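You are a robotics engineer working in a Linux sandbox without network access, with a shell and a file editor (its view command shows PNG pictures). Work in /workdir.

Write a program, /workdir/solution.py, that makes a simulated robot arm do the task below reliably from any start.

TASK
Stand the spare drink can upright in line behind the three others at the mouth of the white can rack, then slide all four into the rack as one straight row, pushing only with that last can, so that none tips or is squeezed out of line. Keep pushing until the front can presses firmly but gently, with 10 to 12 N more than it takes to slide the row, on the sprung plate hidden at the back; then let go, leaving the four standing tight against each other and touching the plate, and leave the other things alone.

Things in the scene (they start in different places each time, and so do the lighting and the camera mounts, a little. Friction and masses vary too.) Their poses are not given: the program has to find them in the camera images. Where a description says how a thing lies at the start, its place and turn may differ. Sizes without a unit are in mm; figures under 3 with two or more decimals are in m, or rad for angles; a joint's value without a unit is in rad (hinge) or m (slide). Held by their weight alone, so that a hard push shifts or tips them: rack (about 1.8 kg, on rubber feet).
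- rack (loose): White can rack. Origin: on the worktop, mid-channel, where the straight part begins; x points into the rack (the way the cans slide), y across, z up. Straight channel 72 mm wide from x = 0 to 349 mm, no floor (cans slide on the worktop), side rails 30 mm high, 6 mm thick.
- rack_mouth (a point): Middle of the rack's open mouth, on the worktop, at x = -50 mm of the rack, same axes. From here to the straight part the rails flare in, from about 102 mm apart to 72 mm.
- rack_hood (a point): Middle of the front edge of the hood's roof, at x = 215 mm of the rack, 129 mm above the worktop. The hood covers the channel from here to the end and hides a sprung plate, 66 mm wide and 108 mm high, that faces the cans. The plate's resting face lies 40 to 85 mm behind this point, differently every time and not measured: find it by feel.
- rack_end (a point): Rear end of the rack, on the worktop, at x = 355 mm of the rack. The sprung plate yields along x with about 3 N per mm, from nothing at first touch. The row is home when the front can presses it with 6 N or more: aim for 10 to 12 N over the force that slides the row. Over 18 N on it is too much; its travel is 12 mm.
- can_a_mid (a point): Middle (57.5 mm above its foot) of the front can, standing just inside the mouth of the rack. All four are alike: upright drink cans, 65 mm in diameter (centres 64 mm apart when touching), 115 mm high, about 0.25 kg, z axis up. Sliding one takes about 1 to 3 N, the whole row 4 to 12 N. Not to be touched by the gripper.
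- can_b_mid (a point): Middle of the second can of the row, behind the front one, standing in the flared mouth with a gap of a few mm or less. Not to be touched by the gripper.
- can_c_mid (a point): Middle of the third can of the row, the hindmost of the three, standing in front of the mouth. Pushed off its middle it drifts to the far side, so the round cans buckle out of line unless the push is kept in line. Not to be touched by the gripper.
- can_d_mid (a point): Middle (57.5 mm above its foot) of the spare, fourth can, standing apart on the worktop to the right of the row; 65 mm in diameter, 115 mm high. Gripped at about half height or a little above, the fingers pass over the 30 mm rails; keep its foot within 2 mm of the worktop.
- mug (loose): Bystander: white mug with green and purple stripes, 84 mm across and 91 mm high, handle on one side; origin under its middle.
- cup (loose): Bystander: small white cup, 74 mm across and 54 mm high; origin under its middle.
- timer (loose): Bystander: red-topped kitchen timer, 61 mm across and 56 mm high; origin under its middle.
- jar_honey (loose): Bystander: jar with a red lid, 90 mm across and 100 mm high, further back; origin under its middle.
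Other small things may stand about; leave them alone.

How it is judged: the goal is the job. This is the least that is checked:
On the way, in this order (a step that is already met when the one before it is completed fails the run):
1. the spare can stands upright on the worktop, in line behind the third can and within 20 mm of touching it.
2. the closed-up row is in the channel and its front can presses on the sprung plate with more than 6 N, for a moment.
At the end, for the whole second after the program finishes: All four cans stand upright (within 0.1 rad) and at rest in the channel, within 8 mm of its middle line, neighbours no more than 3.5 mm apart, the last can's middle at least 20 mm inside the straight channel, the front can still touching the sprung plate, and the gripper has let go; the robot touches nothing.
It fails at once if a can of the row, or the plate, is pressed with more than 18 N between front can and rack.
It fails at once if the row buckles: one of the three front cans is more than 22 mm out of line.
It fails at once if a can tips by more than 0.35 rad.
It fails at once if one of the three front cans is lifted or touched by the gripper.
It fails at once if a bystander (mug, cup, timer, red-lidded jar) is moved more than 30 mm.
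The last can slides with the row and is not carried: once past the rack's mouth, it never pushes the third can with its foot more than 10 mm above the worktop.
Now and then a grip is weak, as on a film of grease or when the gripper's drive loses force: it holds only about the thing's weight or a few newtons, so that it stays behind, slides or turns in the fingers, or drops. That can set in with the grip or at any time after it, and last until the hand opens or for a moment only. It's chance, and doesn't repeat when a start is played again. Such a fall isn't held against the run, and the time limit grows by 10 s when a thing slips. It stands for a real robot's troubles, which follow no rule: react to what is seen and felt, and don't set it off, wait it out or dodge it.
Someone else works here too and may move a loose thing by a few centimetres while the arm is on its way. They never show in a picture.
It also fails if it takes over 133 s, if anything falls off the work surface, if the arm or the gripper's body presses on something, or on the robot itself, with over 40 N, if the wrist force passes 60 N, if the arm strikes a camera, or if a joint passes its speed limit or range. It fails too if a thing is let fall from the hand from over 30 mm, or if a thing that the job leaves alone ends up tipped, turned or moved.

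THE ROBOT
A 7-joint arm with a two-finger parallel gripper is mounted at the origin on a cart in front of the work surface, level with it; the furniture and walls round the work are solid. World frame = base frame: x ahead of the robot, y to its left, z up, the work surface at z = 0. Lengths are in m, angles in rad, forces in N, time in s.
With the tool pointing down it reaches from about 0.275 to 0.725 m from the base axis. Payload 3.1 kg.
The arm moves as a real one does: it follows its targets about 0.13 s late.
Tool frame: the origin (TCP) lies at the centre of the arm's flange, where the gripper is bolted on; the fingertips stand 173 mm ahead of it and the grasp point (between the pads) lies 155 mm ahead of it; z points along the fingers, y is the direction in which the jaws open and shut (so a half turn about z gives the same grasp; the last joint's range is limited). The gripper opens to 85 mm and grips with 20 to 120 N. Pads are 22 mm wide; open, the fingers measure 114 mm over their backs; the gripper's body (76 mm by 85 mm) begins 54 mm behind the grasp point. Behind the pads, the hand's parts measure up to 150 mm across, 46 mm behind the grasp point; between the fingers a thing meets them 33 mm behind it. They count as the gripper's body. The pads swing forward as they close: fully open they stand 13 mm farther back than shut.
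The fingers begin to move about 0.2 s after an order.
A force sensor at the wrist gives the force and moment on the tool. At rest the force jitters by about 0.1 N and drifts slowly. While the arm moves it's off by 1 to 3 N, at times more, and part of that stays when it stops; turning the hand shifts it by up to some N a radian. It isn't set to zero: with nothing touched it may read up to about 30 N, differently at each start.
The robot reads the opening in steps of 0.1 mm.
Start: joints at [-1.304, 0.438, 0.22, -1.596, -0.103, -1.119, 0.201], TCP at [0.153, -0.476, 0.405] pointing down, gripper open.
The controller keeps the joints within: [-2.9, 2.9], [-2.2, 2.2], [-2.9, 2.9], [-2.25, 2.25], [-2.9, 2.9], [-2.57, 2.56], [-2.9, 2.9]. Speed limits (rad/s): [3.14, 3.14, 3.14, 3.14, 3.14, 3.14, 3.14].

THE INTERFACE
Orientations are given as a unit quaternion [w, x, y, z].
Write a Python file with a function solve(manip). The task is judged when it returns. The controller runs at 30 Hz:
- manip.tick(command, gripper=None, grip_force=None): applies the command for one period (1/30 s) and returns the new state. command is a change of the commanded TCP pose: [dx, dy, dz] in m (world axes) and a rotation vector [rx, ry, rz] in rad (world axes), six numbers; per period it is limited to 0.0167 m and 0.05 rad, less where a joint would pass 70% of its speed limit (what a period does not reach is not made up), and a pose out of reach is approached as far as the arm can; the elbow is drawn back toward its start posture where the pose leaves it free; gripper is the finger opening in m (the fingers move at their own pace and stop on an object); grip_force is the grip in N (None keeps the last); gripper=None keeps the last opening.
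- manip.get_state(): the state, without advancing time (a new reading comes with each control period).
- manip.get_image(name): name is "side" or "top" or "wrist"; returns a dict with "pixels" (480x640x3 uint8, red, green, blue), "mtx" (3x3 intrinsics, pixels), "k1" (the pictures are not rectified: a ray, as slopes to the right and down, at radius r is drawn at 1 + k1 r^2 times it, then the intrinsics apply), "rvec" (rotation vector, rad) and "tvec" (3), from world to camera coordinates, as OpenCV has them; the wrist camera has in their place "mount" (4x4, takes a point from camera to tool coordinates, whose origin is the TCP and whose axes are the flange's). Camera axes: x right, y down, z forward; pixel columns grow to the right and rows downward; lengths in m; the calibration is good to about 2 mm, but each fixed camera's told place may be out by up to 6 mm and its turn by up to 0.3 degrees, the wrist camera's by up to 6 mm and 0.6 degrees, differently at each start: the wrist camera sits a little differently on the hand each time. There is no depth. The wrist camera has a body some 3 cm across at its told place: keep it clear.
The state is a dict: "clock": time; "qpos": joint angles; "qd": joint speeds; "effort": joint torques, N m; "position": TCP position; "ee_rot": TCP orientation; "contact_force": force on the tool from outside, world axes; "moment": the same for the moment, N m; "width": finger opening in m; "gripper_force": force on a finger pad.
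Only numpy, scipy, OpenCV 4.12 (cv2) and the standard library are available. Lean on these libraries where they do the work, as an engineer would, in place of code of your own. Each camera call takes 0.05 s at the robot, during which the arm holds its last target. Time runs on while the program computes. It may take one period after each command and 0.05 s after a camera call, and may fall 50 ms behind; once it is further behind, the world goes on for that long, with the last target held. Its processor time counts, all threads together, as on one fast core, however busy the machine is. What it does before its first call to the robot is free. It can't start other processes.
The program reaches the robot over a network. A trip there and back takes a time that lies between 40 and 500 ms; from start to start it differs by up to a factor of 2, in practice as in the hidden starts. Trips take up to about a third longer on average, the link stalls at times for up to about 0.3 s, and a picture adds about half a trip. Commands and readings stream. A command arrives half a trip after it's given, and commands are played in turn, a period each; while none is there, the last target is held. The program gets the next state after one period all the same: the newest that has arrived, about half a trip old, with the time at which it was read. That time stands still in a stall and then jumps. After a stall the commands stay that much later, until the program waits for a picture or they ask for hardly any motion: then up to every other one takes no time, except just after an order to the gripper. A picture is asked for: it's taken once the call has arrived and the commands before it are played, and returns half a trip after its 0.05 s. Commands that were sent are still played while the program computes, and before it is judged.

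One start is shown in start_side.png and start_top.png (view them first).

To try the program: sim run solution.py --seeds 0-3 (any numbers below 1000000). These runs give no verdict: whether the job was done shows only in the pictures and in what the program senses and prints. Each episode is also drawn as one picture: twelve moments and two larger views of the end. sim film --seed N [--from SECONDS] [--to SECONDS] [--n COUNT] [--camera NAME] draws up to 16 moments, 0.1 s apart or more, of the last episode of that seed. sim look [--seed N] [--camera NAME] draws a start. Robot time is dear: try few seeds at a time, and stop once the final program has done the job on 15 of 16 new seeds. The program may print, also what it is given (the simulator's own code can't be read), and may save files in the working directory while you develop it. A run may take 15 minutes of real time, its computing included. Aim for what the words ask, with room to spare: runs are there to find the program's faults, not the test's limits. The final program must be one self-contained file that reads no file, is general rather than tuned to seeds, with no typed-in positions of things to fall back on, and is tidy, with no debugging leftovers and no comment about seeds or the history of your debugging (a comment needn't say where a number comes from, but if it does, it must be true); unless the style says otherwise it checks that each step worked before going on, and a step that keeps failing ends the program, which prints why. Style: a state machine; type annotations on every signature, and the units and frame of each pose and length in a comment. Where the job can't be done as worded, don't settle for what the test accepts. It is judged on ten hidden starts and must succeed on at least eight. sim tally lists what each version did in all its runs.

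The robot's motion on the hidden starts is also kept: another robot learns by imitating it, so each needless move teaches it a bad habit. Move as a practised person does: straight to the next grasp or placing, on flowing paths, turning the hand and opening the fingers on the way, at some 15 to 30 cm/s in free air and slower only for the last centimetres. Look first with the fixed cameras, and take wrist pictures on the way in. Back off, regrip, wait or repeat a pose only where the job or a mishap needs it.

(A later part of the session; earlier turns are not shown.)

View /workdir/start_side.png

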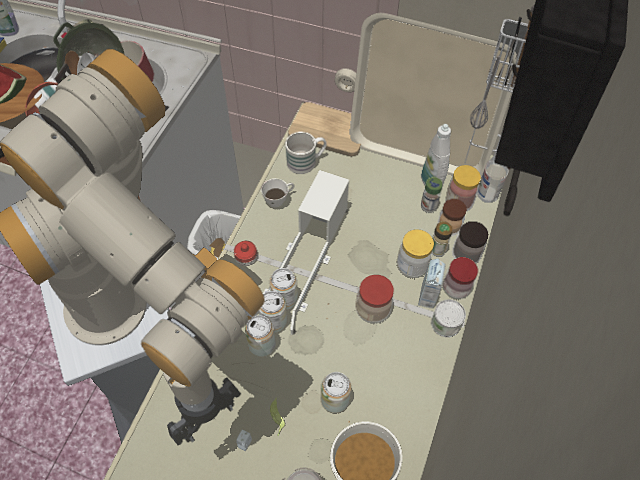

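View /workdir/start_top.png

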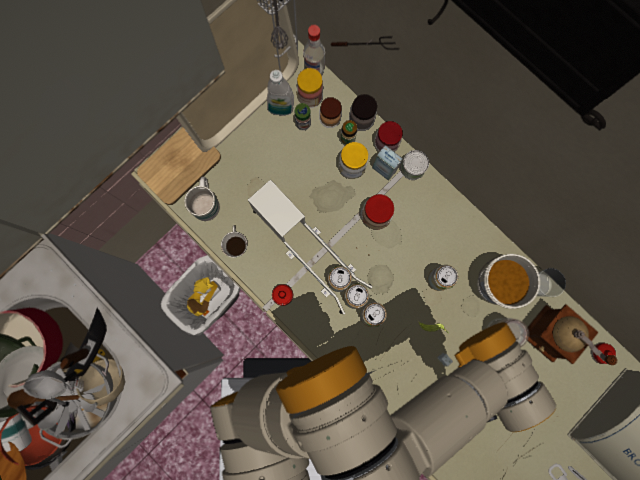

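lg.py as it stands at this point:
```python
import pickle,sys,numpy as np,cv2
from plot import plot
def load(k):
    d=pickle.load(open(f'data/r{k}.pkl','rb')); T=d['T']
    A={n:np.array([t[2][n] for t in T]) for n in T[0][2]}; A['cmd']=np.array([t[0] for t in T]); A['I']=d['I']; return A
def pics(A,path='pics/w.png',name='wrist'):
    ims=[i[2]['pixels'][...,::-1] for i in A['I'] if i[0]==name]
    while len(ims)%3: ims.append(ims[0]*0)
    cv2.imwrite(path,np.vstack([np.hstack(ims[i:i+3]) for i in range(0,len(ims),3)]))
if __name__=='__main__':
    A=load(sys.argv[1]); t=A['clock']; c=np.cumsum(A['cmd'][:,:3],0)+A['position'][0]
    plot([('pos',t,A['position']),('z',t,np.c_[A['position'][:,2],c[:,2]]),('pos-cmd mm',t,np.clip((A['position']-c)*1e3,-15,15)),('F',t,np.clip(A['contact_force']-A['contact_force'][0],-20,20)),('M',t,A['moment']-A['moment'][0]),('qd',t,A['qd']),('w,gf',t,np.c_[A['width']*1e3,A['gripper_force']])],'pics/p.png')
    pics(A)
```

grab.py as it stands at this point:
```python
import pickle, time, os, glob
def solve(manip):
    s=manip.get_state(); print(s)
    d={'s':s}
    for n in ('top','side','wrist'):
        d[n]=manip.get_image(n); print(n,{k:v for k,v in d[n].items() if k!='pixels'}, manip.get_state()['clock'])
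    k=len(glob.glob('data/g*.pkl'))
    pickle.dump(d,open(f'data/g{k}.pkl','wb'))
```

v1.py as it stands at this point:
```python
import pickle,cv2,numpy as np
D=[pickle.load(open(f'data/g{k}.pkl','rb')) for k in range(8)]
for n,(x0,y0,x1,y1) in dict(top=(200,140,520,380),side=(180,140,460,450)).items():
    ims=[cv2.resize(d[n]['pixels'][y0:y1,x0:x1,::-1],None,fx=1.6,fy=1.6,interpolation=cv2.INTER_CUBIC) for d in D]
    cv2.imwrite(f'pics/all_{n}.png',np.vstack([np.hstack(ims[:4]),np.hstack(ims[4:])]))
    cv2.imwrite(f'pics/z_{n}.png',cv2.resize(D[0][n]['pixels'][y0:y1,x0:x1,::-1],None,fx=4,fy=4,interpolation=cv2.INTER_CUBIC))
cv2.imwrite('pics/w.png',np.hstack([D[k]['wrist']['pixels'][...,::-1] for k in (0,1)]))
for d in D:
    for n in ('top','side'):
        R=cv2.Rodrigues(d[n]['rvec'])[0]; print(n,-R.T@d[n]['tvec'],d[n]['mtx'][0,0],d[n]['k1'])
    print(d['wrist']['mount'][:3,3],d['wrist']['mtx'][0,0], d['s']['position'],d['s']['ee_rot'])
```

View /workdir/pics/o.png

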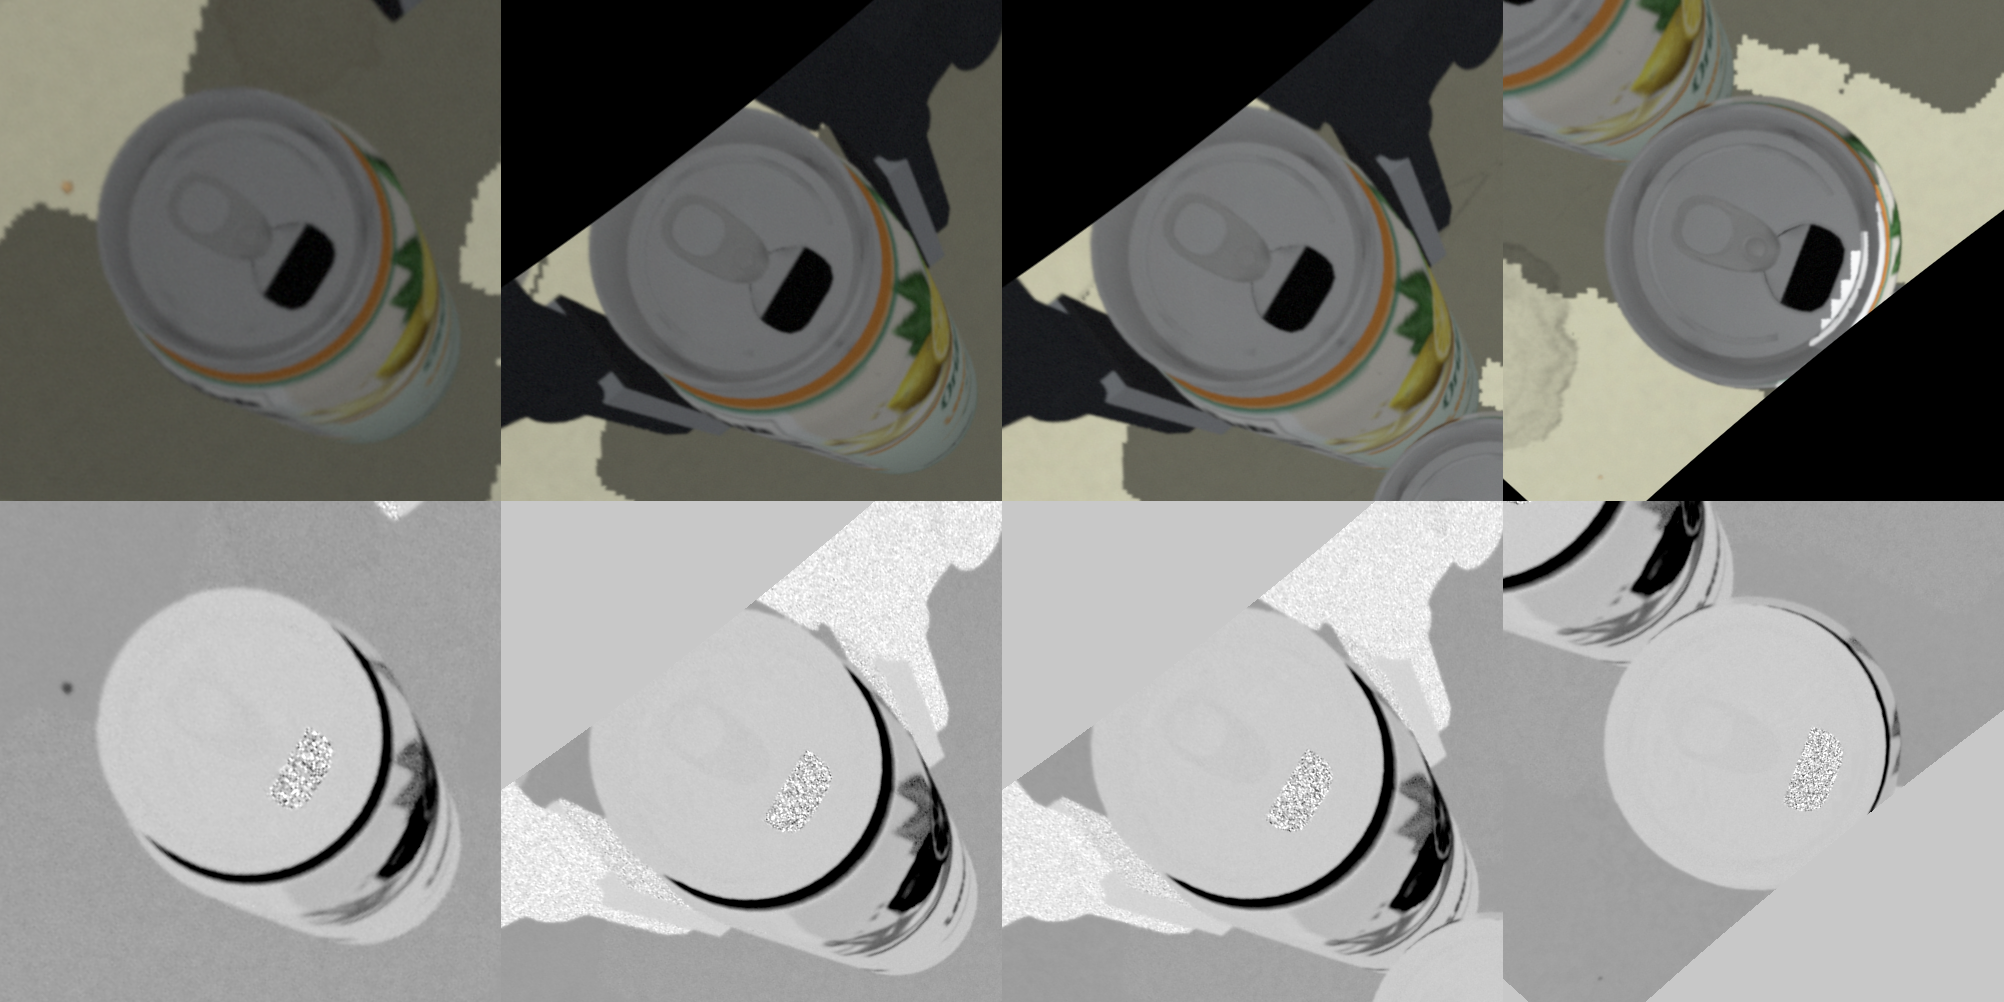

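```bash
cd /workdir; cat > t5.py <<'E'
from lg import *
from scipy.spatial.transform import Rotation as Ro
np.set_printoptions(precision=2,suppress=True)
A=load(0); M=Ro.from_quat(A['ee_rot'],scalar_first=True); X=M[0].as_matrix(); y=np.arctan2(X[1,0],X[0,0]); print(y)
R=Ro.from_euler('xz',[np.pi,y]); Rs=[]
for c in A['cmd']: R=Ro.from_rotvec(c[3:])*R; Rs.append(R)
Rs=Ro.concatenate(Rs); c=np.cumsum(A['cmd'][:,:3],0)+[.153,-.476,.405]
e=(M*Rs.inv()).as_rotvec(); t=A['clock']; i=np.arange(len(t))
plot([('rot err mrad',i,np.clip(e*1e3,-15,15)),('pos err',i,np.clip((A['position']-c)*1e3,-3,3)),('dclock',i[1:],np.clip(np.diff(t),0,.2)),('z',i[280:],np.c_[A['position'][280:,2],c[280:,2]]*1e3),('F',i[280:],A['contact_force'][280:])],'pics/p.png',H=280)
for n,k,im,s in A['I']: print(n,k,t[k-1],s['clock'],t[min(k,len(t)-1)])
E
python3 t5.py
```

View /workdir/pics/p.png

```text
-1.25923657173805
top 0 16.0667 0.4417 0.475
wrist 100 3.775 4.45 4.4833
wrist 196 7.6417 8.2917 8.3333
wrist 309 12.0833 12.775 12.8
```

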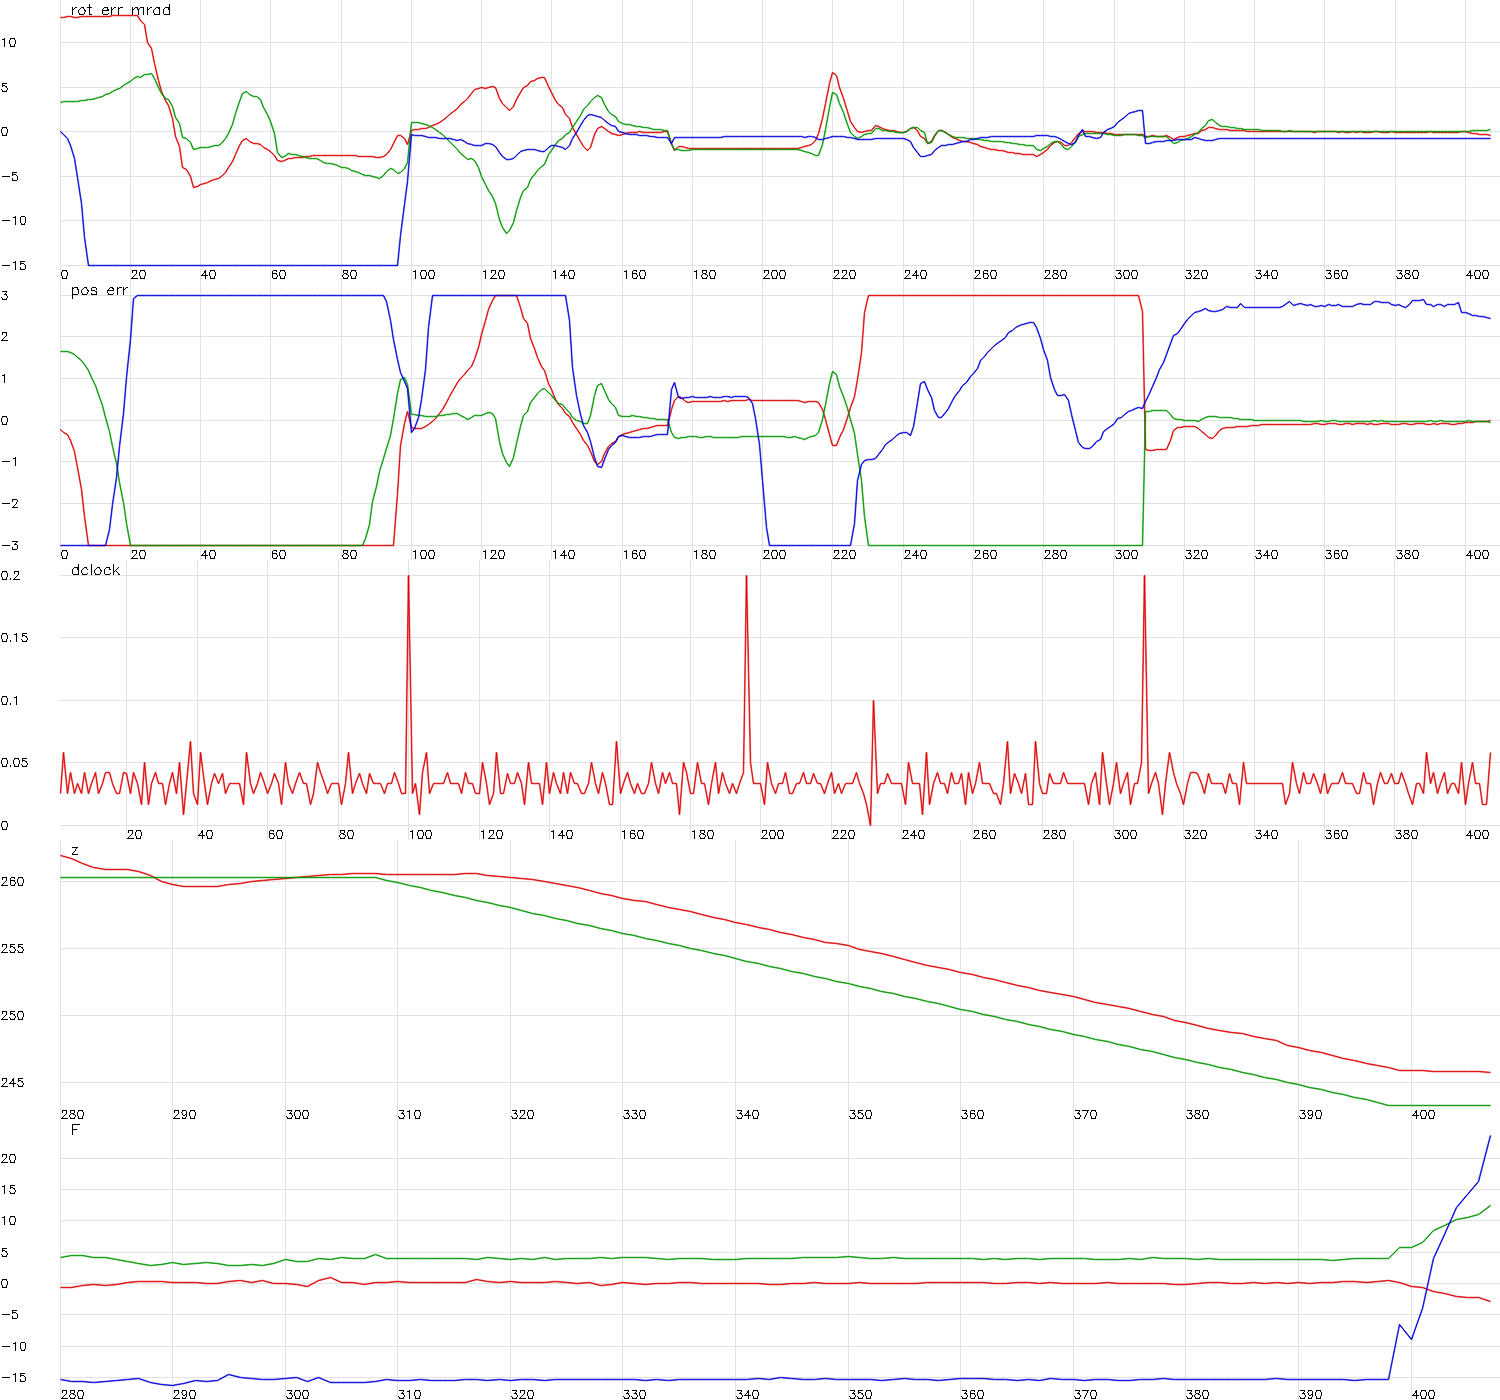

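```bash
cd /workdir; cat > p1.py <<'E'
"""Stand the spare can behind the row and slide all four cans home into the rack.

Units: m, rad, N, s.  Frames:
  world  robot base; x ahead, y left, z up, worktop at z = 0.
  rack   on the worktop where the straight channel begins; x into the rack, z up.
  tool   at the flange (TCP); z along the fingers, y along the jaws.
A "pose" is [x, y, z, yaw]: a shift and a turn about z.  The hand always points down; its
pose is the TCP's place and the heading of tool x (the camera's side) in the world frame.
"""
from __future__ import annotations

import itertools
from collections import Counter
from enum import Enum, auto
from typing import Any, Callable

import cv2
import numpy as np
from scipy.optimize import least_squares
from scipy.spatial.transform import Rotation

Array = np.ndarray

# Cans (m; heights above the can's foot).
CAN_HEIGHT = 0.115
CAN_RADIUS = 0.0325
CAN_PITCH = 0.064               # between the centres of touching cans
LID_RADIUS = 0.0284             # the bare metal top, seen from above

# Rack (m, rack frame).
RAIL_Y = (0.036, 0.042)         # inner and outer face of the rails and the hood's walls
RAIL_HEIGHT = 0.030
FLARE_X, FLARE_OUT = -0.050, 0.015
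HOOD_X = (0.215, 0.355)
HOOD_HEIGHT = 0.129
PLATE_X = (0.255, 0.300)        # range of the plate's resting face
PLATE_STIFFNESS = 3000.0        # N/m

# Hand (m, tool frame; pads as they stand fully open).
PAD_HALF_WIDTH = 0.011
PAD_Z = (0.125, 0.160)


class Failure(Exception):
    """The job cannot go on; the message says why."""


# ------------------------------------------------------------------------------ geometry

def place(points: Array, pose: Array) -> Array:
    """Take points (..., 3) from the frame at `pose` (..., 4) into that pose's parent frame."""
    c, s = np.cos(pose[..., 3]), np.sin(pose[..., 3])
    x, y, z = np.moveaxis(np.asarray(points, float), -1, 0)
    return np.stack([c * x - s * y + pose[..., 0], s * x + c * y + pose[..., 1],
                     z + pose[..., 2]], -1)


def relative(points: Array, pose: Array) -> Array:
    """Inverse of `place` for one pose."""
    return place(points - pose[:3], np.array([0.0, 0.0, 0.0, -pose[3]]))


def grid(*axes: Any) -> Array:
    """All combinations of the axes' values, one per row."""
    return np.stack(np.meshgrid(*axes, indexing="ij"), -1).reshape(-1, len(axes))


def pieces(start: Any, end: Any, count: int) -> Array:
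    """A straight edge cut into `count` segments, (count, 2, 3)."""
    points = np.linspace(start, end, count + 1)
    return np.stack([points[:-1], points[1:]], 1)


def circle(radius: float, count: int) -> Array:
    """Points (count, 3) anticlockwise round the origin in the plane z = 0."""
    angle = np.linspace(0.0, 2 * np.pi, count, endpoint=False)
    return radius * np.stack([np.cos(angle), np.sin(angle), 0 * angle], -1)


# -------------------------------------------------------------------------------- vision

class View:
    """A picture with its camera model.  Points are in the frame `to_camera` (4x4) maps from."""

    def __init__(self, shot: dict[str, Any], to_camera: Array | None = None) -> None:
        if to_camera is None:
            to_camera = np.eye(4)
            to_camera[:3, :3] = Rotation.from_rotvec(np.ravel(shot["rvec"])).as_matrix()
            to_camera[:3, 3] = np.ravel(shot["tvec"])
        self.to_camera = to_camera
        self.eye = np.linalg.inv(to_camera)[:3, 3]
        self.mtx, self.k1 = np.asarray(shot["mtx"]), shot["k1"]
        # Log colour ratios ignore shadows: metal and the white rack are bluer than the worktop.
        red, green, blue = cv2.split(np.log(shot["pixels"].astype(np.float32) + 8))
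        self.blue = blue - (red + green) / 2
        self.red = red - green
        self.dark = -green

    def project(self, points: Array) -> Array:
        """Pixels (..., 2) of points (..., 3)."""
        local = points @ self.to_camera[:3, :3].T + self.to_camera[:3, 3]
        slope = local[..., :2] / np.maximum(local[..., 2:], 1e-3)
        radius2 = np.minimum((slope ** 2).sum(-1, keepdims=True), 1.5)
        return slope * (1 + self.k1 * radius2) * np.diag(self.mtx)[:2] + self.mtx[:2, 2]

    def plan(self, centre: Array, half: float, cell: float) -> tuple[Array, Array]:
        """A level square grid round `centre`: its points (n, n, 3) and their pixels."""
        axis = np.arange(-half, half + cell / 2, cell)
        points = centre + grid(axis, axis, [0.0]).reshape(len(axis), len(axis), 3)
        return points, self.project(points)


def sample(image: Array, pixels: Array) -> Array:
    """Values of a float image at pixels (n, m, 2); NaN outside the picture."""
    return cv2.remap(image, pixels.astype(np.float32), None, cv2.INTER_LINEAR, borderValue=np.nan)


def edge_pixels(view: View, edges: Array, pose: Array) -> tuple[Array, Array]:
    """Image midpoints and outward normals of segments that run anticlockwise in the picture."""
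    ends = view.project(place(edges, pose[..., None, None, :]))
    along = ends[..., 1, :] - ends[..., 0, :]
    along /= np.linalg.norm(along, axis=-1, keepdims=True)
    return ends.mean(-2), along[..., ::-1] * [-1, 1]


def best_pose(view: View, image: Array, edges: Array, poses: Array, offset: float) -> Array:
    """The pose whose outline has the most contrast, `offset` pixels inside against outside."""
    mid, normal = edge_pixels(view, edges, poses)
    contrast = sample(image, mid - offset * normal) - sample(image, mid + offset * normal)
    return poses[np.argmax(np.nansum(contrast, 1))]


def fit_outline(view: View, image: Array, edges: Array, pose: Array, free: list[int],
                reaches: tuple[float, ...], min_step: float) -> tuple[Array, float]:
    """Snap an outline to the places where `image` falls off outward, by at least `min_step`.

    Only the `free` entries of the pose change.  Each pass searches one of `reaches` (pixels)
    to either side.  Returns the pose and the share of the outline that lies on an edge.
    """
    pose, share = pose.astype(float), 0.0
    for reach in reaches:
        mid, normal = edge_pixels(view, edges, pose)
        steps = np.arange(-reach - 1, reach + 1.01, 0.25)
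        profile = sample(image, mid[:, None] + steps[:, None] * normal[:, None])
        fall = np.nan_to_num(profile[:, :-8] - profile[:, 8:])
        peak = np.argmax(fall, 1)[:, None]
        weight = np.maximum(fall - fall.max(1, keepdims=True) / 2, 0)
        weight *= np.abs(np.arange(fall.shape[1]) - peak) <= 6
        found = fall.max(1) > min_step
        if found.sum() < 8:
            return pose, 0.0
        offset = weight[found] @ steps[4:-4] / weight[found].sum(1)
        target = mid[found] + offset[:, None] * normal[found]

        def misfit(values: Array) -> Array:
            pose[free] = values
            return ((edge_pixels(view, edges[found], pose)[0] - target) * normal[found]).sum(1)

        fit = least_squares(misfit, pose[free], loss="cauchy", f_scale=1.0, x_scale=1e-3,
                            ftol=1e-4, max_nfev=12)
        share = float((np.abs(misfit(fit.x)) < 1.5).sum() / len(edges))
    return pose, share


def lid_candidates(view: View, centre: Array, half: float) -> list[Array]:
    """Likely lid centres in a level square round `centre`, best first."""
    cell = 0.002
    points, pixels = view.plan(centre, half, cell)
    image = sample(view.blue, pixels)
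    seen = np.isfinite(image).astype(np.float32)
    image = np.clip(np.nan_to_num(image), -0.5, 0.05)
    radius = np.hypot(*np.mgrid[-16:17, -16:17]) * cell
    means = []
    for zone in (radius < LID_RADIUS - 0.002, np.abs(radius - LID_RADIUS - 0.0015) < 0.0016):
        kernel = (zone / zone.sum()).astype(np.float32)
        means.append(cv2.filter2D(image, -1, kernel)
                     / np.maximum(cv2.filter2D(seen, -1, kernel), 0.3))
    score = means[0] - means[1]
    peaks = (score == cv2.dilate(score, np.ones((15, 15), np.uint8))) & (score > 0.04)
    return list(points[peaks][np.argsort(-score[peaks])])


def fit_lid(view: View, guess: Array, reaches: tuple[float, ...],
            free_height: bool = False) -> tuple[Array, float]:
    """A lid's centre near `guess`, and the share of its rim that was seen there."""
    rim = circle(LID_RADIUS, 72)
    edges = np.stack([rim, np.roll(rim, -1, 0)], 1)
    image = cv2.GaussianBlur(np.clip(view.blue, -0.3, 0.05), (0, 0), 0.7)
    pose, share = fit_outline(view, image, edges, np.append(guess, 0.0),
                              [0, 1, 2] if free_height else [0, 1], reaches, 0.035)
    return pose[:3], share


def rack_outline(eye: Array) -> Array:
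    """Silhouette segments of the rails and the hood (rack frame) seen from `eye` (rack frame)."""
    def wall(start: Any, end: Any, height: float, count: int) -> Array:
        outward = np.array([end[1] - start[1], start[0] - end[0]])
        z = 0.0 if outward @ (eye[:2] - start) > 0 else height
        return pieces([*start, z], [*end, z], count)

    inner, outer = RAIL_Y
    front, back = HOOD_X
    edges = [wall((back, -inner), (back, inner), HOOD_HEIGHT, 10),
             pieces([front, 0.03, HOOD_HEIGHT], [front, -0.03, HOOD_HEIGHT], 10)]
    for side in (-1, 1):
        faces = [((0.16, outer), (0.065, outer), RAIL_HEIGHT, 14),
                 ((0.065, inner), (0.2, inner), RAIL_HEIGHT, 14),
                 ((back - 0.025, outer), (front + 0.02, outer), HOOD_HEIGHT, 14),
                 ((0.0, outer), (0.7 * FLARE_X, outer + 0.7 * FLARE_OUT), RAIL_HEIGHT, 4)]
        for start, end, height, count in faces:
            ends = [np.array(point) * [1, side] for point in (start, end)][::side]
            edges.append(wall(*ends, height, count))
    return np.concatenate(edges)


def fit_rack(view: View, guesses: Array) -> tuple[Array, float]:
    """The rack's pose (world) near the best of `guesses`, and the share of its outline seen."""
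    image = np.clip(view.blue, -0.3, 0.05)
    pose = best_pose(view, image, rack_outline(relative(view.eye, guesses[0])), guesses, 1.2)
    edges = rack_outline(relative(view.eye, pose))
    return fit_outline(view, image, edges, pose, [0, 1, 3], (2.0, 1.5, 1.5), 0.035)


def read_scene(view: View) -> tuple[Array, Array, Array]:
    """From the top picture: the rack's pose, the row's lids front to back, the spare's (world)."""
    lids = []
    for guess in lid_candidates(view, np.array([0.4, 0.0, CAN_HEIGHT]), 0.65)[:12]:
        lid, share = fit_lid(view, guess, (1.5, 1.5))
        inside = sample(view.dark, view.plan(lid, 0.018, 0.002)[1])
        has_opening = inside.max() - np.median(inside) > 0.6
        if share > 0.85 and has_opening:
            lids.append(lid)
    options = []
    for order in itertools.permutations(range(len(lids)), 3):
        row = np.array([lids[i] for i in order])
        gaps = np.linalg.norm(np.diff(row, axis=0), axis=1) - CAN_PITCH
        span = row[0] - row[2]
        if np.abs(gaps).max() < 0.015 and np.linalg.norm(span) > 1.85 * CAN_PITCH:
            guesses = grid(np.arange(-0.05, 0.0, 0.004), np.arange(-0.006, 0.007, 0.003), [0.0],
                           np.arctan2(span[1], span[0]) + np.arange(-0.15, 0.151, 0.01))
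            guesses[:, :3] = place(guesses[:, :3], guesses * [0, 0, 0, 1]) + row[0] * [1, 1, 0]
            rack, share = fit_rack(view, guesses)
            spares = [lid for i, lid in enumerate(lids)
                      if i not in order and relative(lid, rack)[1] < 0]
            if share > 0.6 and spares:
                options.append((share, rack, row, spares[0]))
    if not options:
        raise Failure(f"no rack with a row of three and a spare among {len(lids)} can lids")
    return max(options, key=lambda option: option[0])[1:]


def calibrate_mount(shot: dict[str, Any], width: float) -> Array | None:
    """The wrist camera's mount (camera to tool), corrected by where it sees the open pads."""
    x, y, (root, tip) = PAD_HALF_WIDTH, width / 2, PAD_Z
    corners = [(x, y, root + 0.005), (x, y, tip), (-x, y, tip), (-x, y, root + 0.012)]
    right = np.concatenate([pieces(a, b, 8) for a, b in zip(corners, corners[1:])]
                           + [pieces((x, y + 0.006, tip), (x, y, tip), 4)])
    edges = np.concatenate([right, right[:, ::-1] * [1, -1, 1]])
    view = View(shot, np.linalg.inv(shot["mount"]))
    image = cv2.GaussianBlur(np.clip(view.dark, -4.5, -3.2), (0, 0), 1.0)
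    span = np.arange(-0.008, 0.0081, 0.0013)
    pose = best_pose(view, image, edges, grid(span, span, span, [0.0]), 3.0)
    pose, share = fit_outline(view, image, edges, pose, [0, 1, 2, 3], (4.0, 2.5), 0.08)
    if share < 0.6 or abs(pose[3]) > 0.03:
        return None
    seen_at = np.eye(4)
    seen_at[:3, :3] = Rotation.from_euler("z", pose[3]).as_matrix()
    seen_at[:3, 3] = pose[:3]
    return np.linalg.inv(seen_at) @ shot["mount"]
E
cat > t6.py <<'E'
import p1; from p1 import *; import pickle,time
from lg import load
np.set_printoptions(precision=1,suppress=True,linewidth=200)
fo=p1.fit_outline; LOG=[]
def spy(v,im,e,*a):
    r=fo(v,im,e,*a); LOG.append((v,e,r[0].copy(),r[1])); return r
p1.fit_outline=spy
ims=[]
for k in range(8):
    d=pickle.load(open(f'data/g{k}.pkl','rb')); t=time.process_time(); v=View(d['top']); LOG.clear()
    rack,row,sp=read_scene(v); t=time.process_time()-t
    print(k,round(t,2),rack*[1e3,1e3,0,57.3],(relative(row,rack)[:,:2]*1e3).ravel(),relative(sp,rack)[:2]*1e3,[round(l[3],2) for l in LOG])
    t=time.process_time();M=calibrate_mount(d['wrist'],d['s']['width']); print('   ',round(time.process_time()-t,2),LOG[-1][2]*1e3,LOG[-1][3])
    im=cv2.resize((255*(d['wrist']['pixels'][300:,130:630,::-1]/255)**.5).astype('u1'),None,fx=2,fy=2,interpolation=cv2.INTER_CUBIC)
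    for p in edge_pixels(*LOG[-1][:3])[0]: cv2.circle(im,(int((p[0]-130)*2+1),int((p[1]-300)*2+1)),2,(0,0,255),-1)
    ims.append(im)
cv2.imwrite('pics/w.png',np.vstack([np.hstack(ims[i:i+2]) for i in (0,2,4,6)]))
A=load(0); n,i,im,s=A['I'][1]; M=calibrate_mount(im,s['width']); print(LOG[-1][2]*1e3,LOG[-1][3])
for n,i,im,s in A['I'][1:]:
    T=np.eye(4); T[:3,:3]=Rotation.from_quat(s['ee_rot'],scalar_first=True).as_matrix(); T[:3,3]=s['position']
    v=View(im,np.linalg.inv(T@M))
    z=.115+(s['position'][2]-.2459 if s['width']<.07 else 0)
    for g in lid_candidates(v,np.r_[s['position'][:2],z],.1)[:3]:
        l,sh=fit_lid(v,g,(12,5,3),True); print(i,g*1e3,l*1e3,round(sh,2),round(z*1e3,1),(np.linalg.inv(T)@np.r_[l,1])[:3]*1e3)
E
python3 t6.py
```

View /workdir/pics/w.png

```text
0 0.85 [ 472.8 -110.4    0.    35.8] [  30.     2.6  -38.1    2.9 -104.5   -2.1] [-165.3 -263.2] [1.0, 1.0, 1.0, 0.0, 1.0, 0.53, 0.57, 0.43, 0.61, 0.53, 0.0, 0.0, 0.13, 0.99]
    0.07 [-1.5  2.  -3.2 -3.5] 0.6785714285714286
1 0.65 [ 476.4 -212.9    0.    53.2] [  29.5    0.6  -36.8   -2.1 -104.     1.7] [ -92. -143.] [0.0, 1.0, 1.0, 1.0, 1.0, 0.0, 0.0, 0.0, 0.0, 0.58, 0.0, 0.0, 0.09, 0.96]
    0.08 [-0.5 -3.9 -2.8  0.1] 0.6607142857142857
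2 0.64 [ 412.3 -297.1    0.    37.5] [  28.1    1.4  -39.4    2.1 -105.3    1.6] [  89.5 -143.2] [1.0, 0.0, 1.0, 1.0, 0.99, 0.4, 0.0, 0.0, 0.0, 0.0, 0.0, 0.56, 0.08, 0.99]
    0.07 [-3.1  0.9 -1.5  4. ] 0.6428571428571429
3 0.69 [ 447.7 -149.6    0.    46.6] [  27.9    0.9  -37.1   -1.2 -104.9    1.4] [-116.1 -240.5] [0.0, 0.0, 0.57, 1.0, 1.0, 1.0, 1.0, 0.54, 0.56, 0.71, 0.51, 0.0, 0.07, 0.99]
    0.08 [ 2.4  0.4 -3.9 13.8] 0.625
4 0.68 [ 474.2 -226.4    0.    37.1] [  30.8    0.5  -35.6    1.2 -103.     2.1] [-146.4 -231.3] [0.19, 1.0, 1.0, 1.0, 1.0, 0.53, 0.53, 0.31, 0.49, 0.0, 0.0, 0.0, 0.12, 0.99]
    0.07 [  2.5   0.1   2.8 -11.7] 0.6428571428571429
5 0.66 [ 458.2 -198.5    0.    41. ] [  29.5    1.6  -37.4    3.7 -103.4    3.8] [-144.3  -89.9] [0.0, 1.0, 1.0, 1.0, 1.0, 0.53, 0.39, 0.0, 0.0, 0.0, 0.0, 0.0, 0.12, 0.99]
    0.08 [ 5.9  1.6  0.8 19.9] 0.625
6 0.75 [ 421.9 -215.1    0.    43. ] [  29.9    1.9  -37.5   -0.6 -105.7    3.7] [-131.7  -94.6] [0.62, 0.0, 1.0, 1.0, 1.0, 1.0, 0.0, 0.61, 0.18, 0.0, 0.0, 0.54, 0.12, 0.96]
    0.08 [ 1.   1.9 -5.8 -6.6] 0.5714285714285714
7 0.65 [ 463.9 -145.4    0.    40.1] [  29.2    3.   -37.4    0.8 -104.8    0.5] [ -59.6 -245.3] [0.0, 1.0, 0.64, 1.0, 1.0, 1.0, 0.58, 0.0, 0.62, 0.0, 0.6, 0.0, 0.99, 0.1]
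    0.08 [ 1.6 -1.4 -2.9 -2.4] 0.5178571428571429
[ -1.7   2.   -3.3 -11.5] 0.5535714285714286
Traceback (most recent call last):
  File "/workdir/t6.py", line 21, in <module>
    v=View(im,np.linalg.inv(T@M))
                            ~^~
ValueError: matmul: Input operand 1 does not have enough dimensions (has 0, gufunc core with signature (n?,k),(k,m?)->(n?,m?) requires 1)
```

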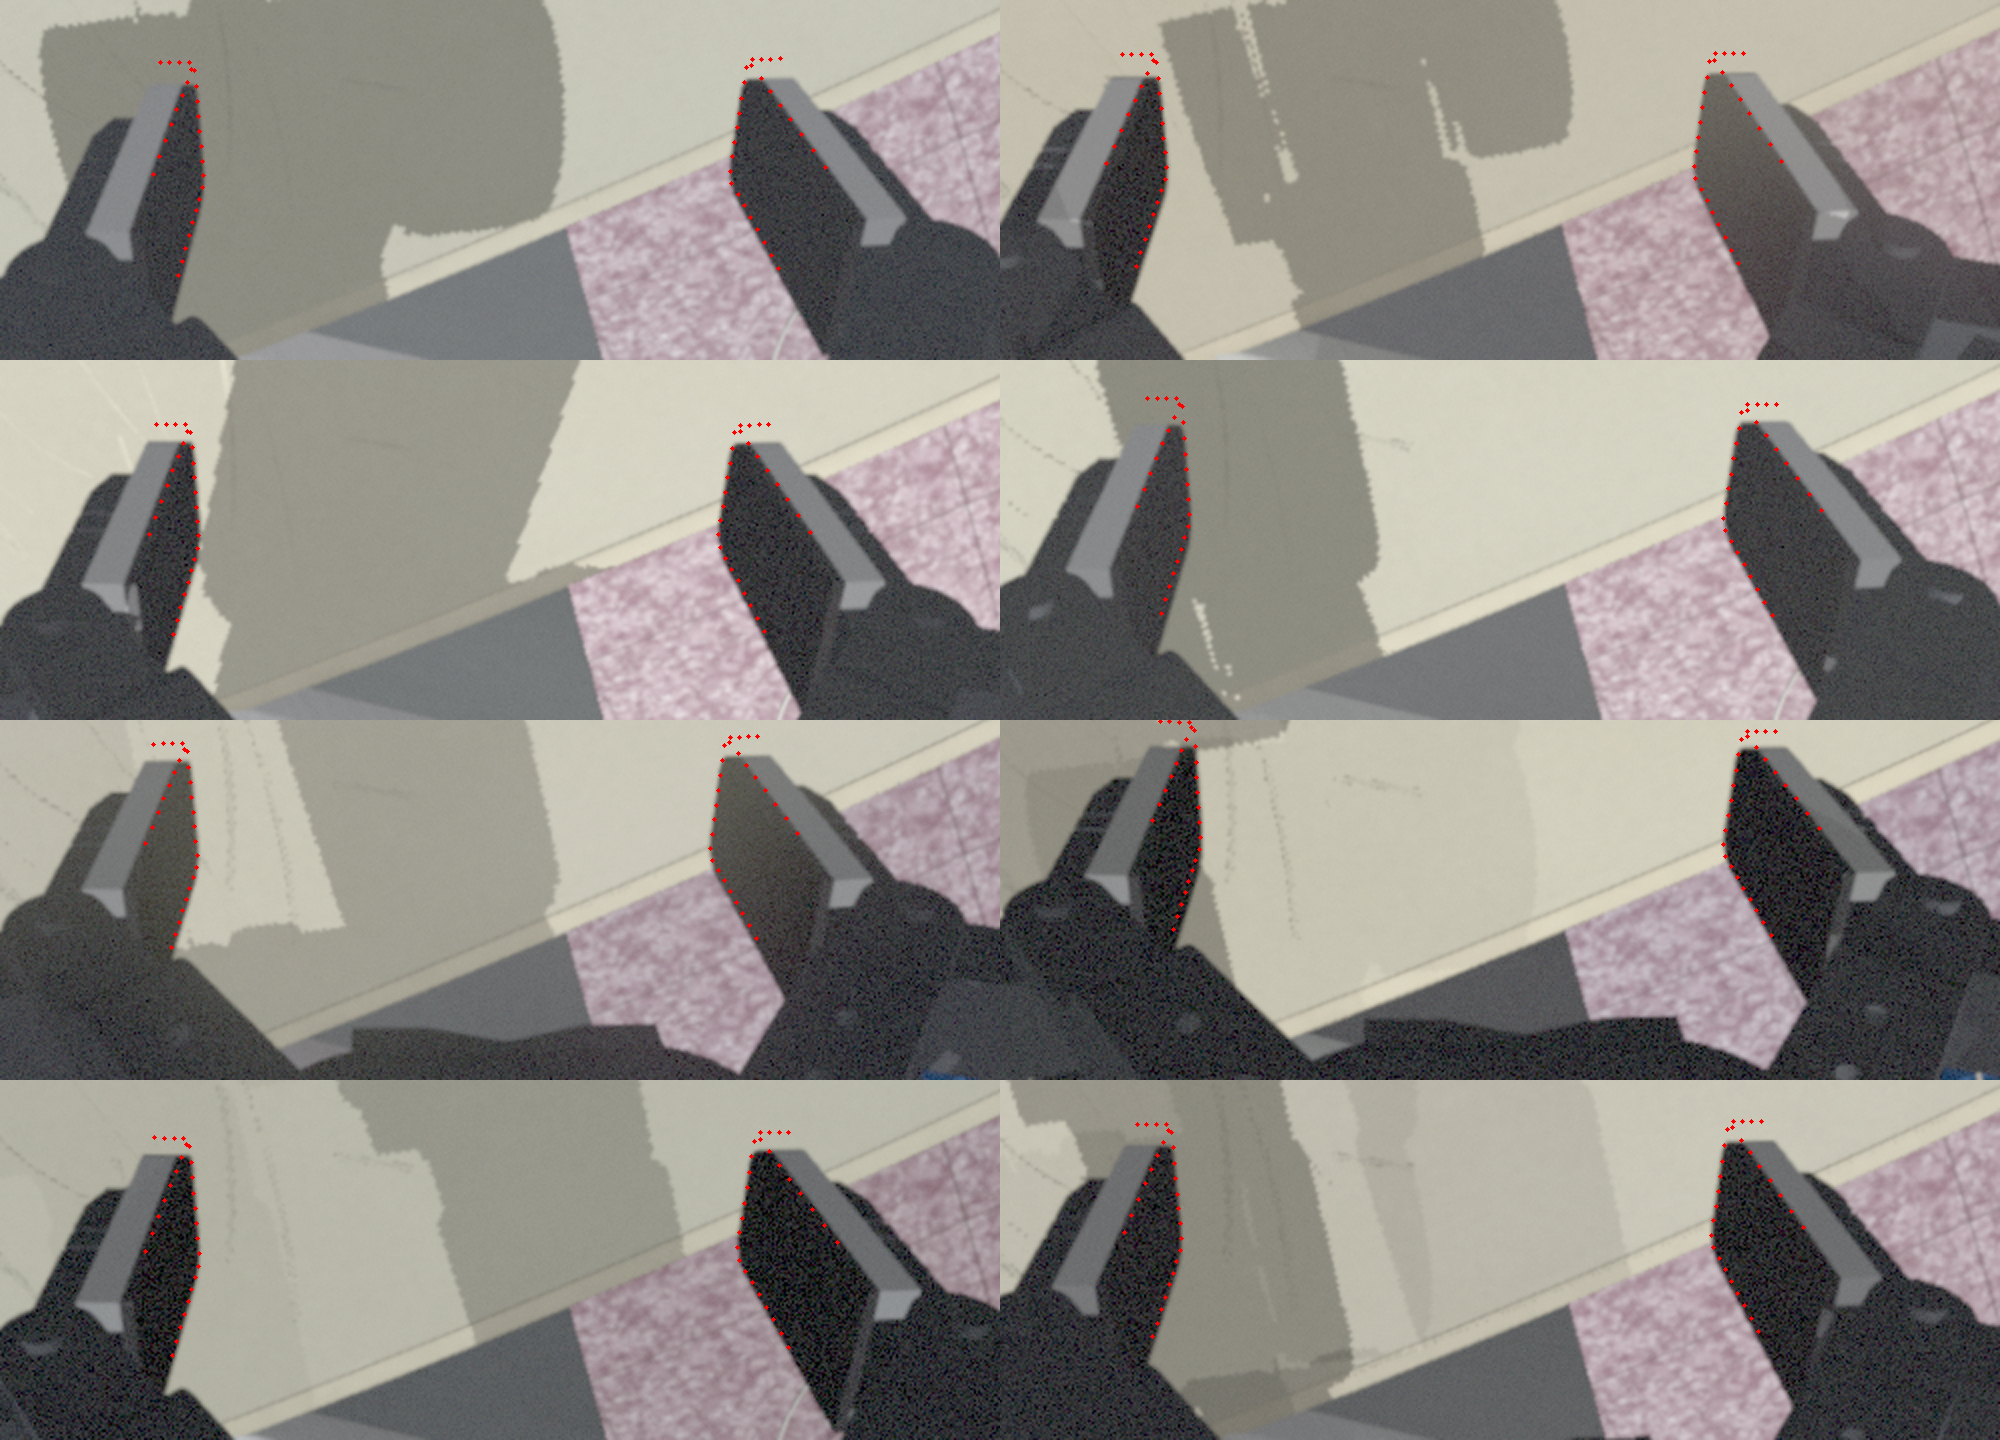

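```bash
cd /workdir; python3 - <<'E'
s=open('p1.py').read()
a=s.index("    x, y, (root, tip) = PAD_HALF_WIDTH"); b=s.index("    edges = np.concatenate([right, right")
s=s[:a]+'''    x, y, tip, corner = PAD_HALF_WIDTH, width / 2, PAD_TIP, PAD_CORNER
    sight = np.array([x, tip]) - shot["mount"][[0, 2], 3]
    sight /= np.linalg.norm(sight)
    graze_x, graze_z = np.array([x, tip]) - corner + corner * sight[::-1] * [1, -1]
    right = np.concatenate([
        pieces((x, y, tip - 0.032), (x, y, tip - corner), 6),
        pieces((graze_x, y + 0.006, graze_z), (graze_x, y + 0.0005, graze_z), 6),
        pieces((x - corner, y, tip), (corner - x, y, tip), 8),
        pieces((-x, y, tip - corner), (-x, y, tip - 0.025), 8)])
'''+s[b:]
s=s.replace("PAD_Z = (0.125, 0.160)","PAD_TIP = 0.160\nPAD_CORNER = 0.004")
s=s.replace('''        lid, share = fit_lid(view, guess, (1.5, 1.5))
        inside = sample(view.dark, view.plan(lid, 0.018, 0.002)[1])
        has_opening = inside.max() - np.median(inside) > 0.6
        if share > 0.85 and has_opening:
            lids.append(lid)
''','''        inside = sample(view.dark, view.plan(guess, 0.018, 0.002)[1])
        if inside.max() - np.median(inside) > 0.6:      # the lid's dark opening
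            lid, share = fit_lid(view, guess, (1.5, 1.5))
            if share > 0.85:
                lids.append(lid)
''').replace("0.65)[:12]","0.6)[:10]")
open('p1.py','w').write(s)
E
cat > t7.py <<'E'
import p1; from p1 import *; import pickle,time
np.set_printoptions(precision=1,suppress=True,linewidth=200)
D=[pickle.load(open(f'data/g{k}.pkl','rb')) for k in range(8)]
ls=p1.least_squares; C=[]
def spy(*a,**k):
    r=ls(*a,**k); C.append((r.cost/len(r.fun),len(r.fun),r.x*1e3)); return r
p1.least_squares=spy
for hw in (.009,.0095,.01,.0105,.011):
  for c in (.002,.003,.004,.005):
    p1.PAD_HALF_WIDTH=hw;p1.PAD_CORNER=c; R=[]
    for d in D: calibrate_mount(d['wrist'],d['s']['width']); R.append(C[-1])
    print(hw,c,round(np.mean([r[0] for r in R]),3),np.mean([r[1] for r in R]),np.mean([r[2] for r in R],0),np.std([r[2] for r in R],0))
E
python3 t7.py
```

```text
0.009 0.002 0.261 42.25 [-1.1  0.3 -1.7 -2.1] [3.2 1.9 2.6 5.3]
0.009 0.003 0.19 39.375 [-1.4  0.3 -1.8 -1.2] [2.8 1.9 2.6 8.1]
0.009 0.004 0.091 36.75 [-2.2  0.2 -2.  -4.8] [2.4 1.9 2.6 5.7]
0.009 0.005 0.092 36.625 [-2.2  0.2 -1.9 -5. ] [2.4 1.9 2.6 6.2]
0.0095 0.002 0.201 42.375 [-1.1  0.3 -1.7 -2.5] [2.7 1.9 2.6 6.5]
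0.0095 0.003 0.228 42.125 [-1.1  0.3 -1.7  0.5] [2.7 1.9 2.6 9.5]
0.0095 0.004 0.241 41.875 [-0.9  0.2 -1.6 -0.5] [3.  1.9 2.7 7.4]
0.0095 0.005 0.191 40.75 [-1.   0.2 -1.6 -3.5] [2.8 1.9 2.7 5.7]
0.01 0.002 0.055 42.125 [-1.   0.3 -1.8 -2.6] [2.5 1.9 2.6 5.2]
0.01 0.003 0.117 42.75 [-0.9  0.3 -1.7 -2.3] [2.5 1.9 2.6 5.9]
0.01 0.004 0.216 44.5 [-0.7  0.3 -1.7 -1.9] [2.5 1.9 2.6 7.1]
0.01 0.005 0.307 47.75 [-0.2  0.3 -1.8 -2.8] [2.7 1.9 2.5 4.9]
0.0105 0.002 0.195 46.5 [-0.9  0.2 -2.3 -4.6] [2.4 1.9 2.5 5.5]
0.0105 0.003 0.159 47.125 [-0.8  0.2 -2.1 -3.5] [2.4 1.9 2.5 5.2]
0.0105 0.004 0.177 48.75 [-0.5  0.2 -2.  -2.7] [2.4 1.9 2.6 5.1]
0.0105 0.005 0.25 51.5 [-0.3  0.3 -1.9 -2.1] [2.5 1.9 2.5 5. ]
0.011 0.002 0.339 50.5 [-0.3  0.1 -2.9 -9.4] [2.3 1.8 2.4 4.1]
0.011 0.003 0.339 52.0 [-0.3  0.2 -2.7 -7.1] [2.4 1.8 2.6 4.5]
0.011 0.004 0.295 52.125 [-0.3  0.2 -2.4 -5.9] [2.4 1.9 2.5 5.1]
0.011 0.005 0.254 52.75 [-0.2  0.2 -2.2 -4.4] [2.4 1.9 2.5 5.4]
```

```bash
cd /workdir; sed -i 's/self.dark = -green/self.bright = shot["pixels"][..., 1].astype(np.float32)/; s/image = cv2.GaussianBlur(np.clip(view.dark, -4.5, -3.2), (0, 0), 1.0)/image = -cv2.GaussianBlur(np.minimum(view.bright, 110), (0, 0), 0.8)/; s/(4.0, 2.5), 0.08)/(4.0, 2.5), 4.0)/; s/sample(view.dark, view.plan(guess/sample(view.bright, view.plan(guess/; s/if inside.max() - np.median(inside) > 0.6: /if inside.min() < 0.5 * np.median(inside):/' p1.py
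sed -i 's/for hw in .*/for hw in (.0105,.011,.0115):/; s/for c in .*/for c in (.004,.005,.006,.007):/' t7.py; sed -i 's/r.x\*1e3))/r.x*1e3,r.fun))/' t7.py; cat >> t7.py <<'E'
    F=[r[3] for r in R if r[1]==56]
    if F: print('    ',np.mean(F,0)[:28])
E
python3 t7.py
```

```text
0.0105 0.004 0.133 48.375 [-0.7  0.3 -1.5 -2.4] [2.5 1.9 2.6 5.2]
0.0105 0.005 0.247 51.75 [-0.3  0.3 -1.4 -2.2] [2.5 1.9 2.6 5.2]
0.0105 0.006 0.353 54.75 [ 0.2  0.3 -1.5 -2.8] [2.5 1.9 2.6 5.3]
     [-2.1 -2.2 -2.1 -2.1 -2.1 -2.  -0.1 -0.1 -0.1 -0.   0.2  0.   0.  -0.   0.   0.1  0.   0.1  0.   0.1 -1.6 -1.8 -1.7 -1.8 -1.7 -1.7 -1.7 -1.7]
0.0105 0.007 0.396 55.0 [ 0.5  0.3 -1.6 -4.2] [2.5 1.9 2.6 6.5]
     [-1.9 -2.  -1.9 -1.8 -1.8 -1.8 -0.  -0.1 -0.1 -0.   0.3  0.1 -0.  -0.1 -0.   0.   0.  -0.   0.  -0.  -2.  -2.  -2.  -2.1 -2.  -2.1 -2.1 -2.1]
0.011 0.004 0.275 54.5 [-0.6  0.2 -2.1 -4.1] [2.5 1.9 2.6 5.1]
     [-2.3 -2.3 -2.2 -2.3 -2.2 -2.2  0.5  0.6  0.6  0.9  0.9  0.8 -0.6 -0.6 -0.6 -0.6 -0.6 -0.6 -0.5 -0.6  0.4  0.1  0.2  0.3  0.2  0.4  0.3  0. ]
0.011 0.005 0.23 54.625 [-0.4  0.3 -1.9 -3.1] [2.5 1.9 2.6 5.2]
     [-2.2 -2.3 -2.2 -2.2 -2.2 -2.2  0.2  0.3  0.3  0.4  0.6  0.4 -0.4 -0.3 -0.3 -0.3 -0.4 -0.4 -0.3 -0.2  0.1 -0.1 -0.1 -0.  -0.1  0.1  0.2 -0.2]
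0.011 0.006 0.22 54.875 [-0.2  0.3 -1.7 -2.7] [2.5 1.9 2.6 5.3]
     [-2.2 -2.2 -2.1 -2.1 -2.1 -2.1  0.   0.  -0.   0.1  0.4  0.2 -0.1 -0.1 -0.1 -0.1 -0.1 -0.1 -0.1 -0.  -0.4 -0.4 -0.4 -0.3 -0.4 -0.2 -0.2 -0.4]
0.011 0.007 0.255 55.0 [ 0.1  0.3 -1.6 -2.9] [2.5 1.9 2.6 5.8]
     [-1.9 -2.  -1.9 -1.9 -1.9 -1.8 -0.1 -0.2 -0.2 -0.1  0.2  0.   0.  -0.   0.1  0.1  0.   0.1  0.1  0.1 -0.9 -0.9 -0.9 -0.8 -0.9 -0.7 -0.8 -0.8]
0.0115 0.004 0.33 53.125 [-0.   0.2 -2.9 -6.7] [2.4 1.8 2.3 5. ]
     [-1.8 -1.7 -1.7 -1.6 -1.5 -1.5  0.9  0.6  0.6  0.6  0.7  0.9 -1.5 -1.6 -1.6 -1.5 -1.6 -1.7 -1.6 -1.5  0.1  0.1  0.2  0.2  0.4  0.1  0.2  0.1]
0.0115 0.005 0.338 54.75 [-0.   0.3 -2.9 -3.7] [2.4 1.9 2.6 3.6]
     [-1.8 -1.7 -1.8 -1.6 -1.6 -1.5  0.8  0.6  0.6  0.6  0.8  0.8 -1.5 -1.5 -1.5 -1.5 -1.5 -1.6 -1.5 -1.5  0.1  0.1  0.2  0.3  0.2  0.2  0.3  0.1]
0.0115 0.006 0.277 54.75 [-0.1  0.2 -2.2 -5.3] [2.4 1.9 2.6 5.3]
     [-1.7 -1.7 -1.6 -1.5 -1.5 -1.4  1.   0.9  0.9  0.9  1.3  1.1 -0.8 -0.8 -0.8 -0.8 -0.8 -0.9 -0.8 -0.7  0.1  0.1  0.1  0.4  0.2  0.3  0.3  0.1]
0.0115 0.007 0.206 54.875 [ 0.   0.3 -2.  -3.5] [2.4 1.9 2.6 5.1]
     [-1.3 -1.5 -1.3 -1.2 -1.3 -1.2  0.5  0.4  0.4  0.4  0.8  0.7 -0.5 -0.5 -0.5 -0.5 -0.5 -0.5 -0.5 -0.5 -0.1  0.   0.   0.2  0.   0.1  0.  -0.1]
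```

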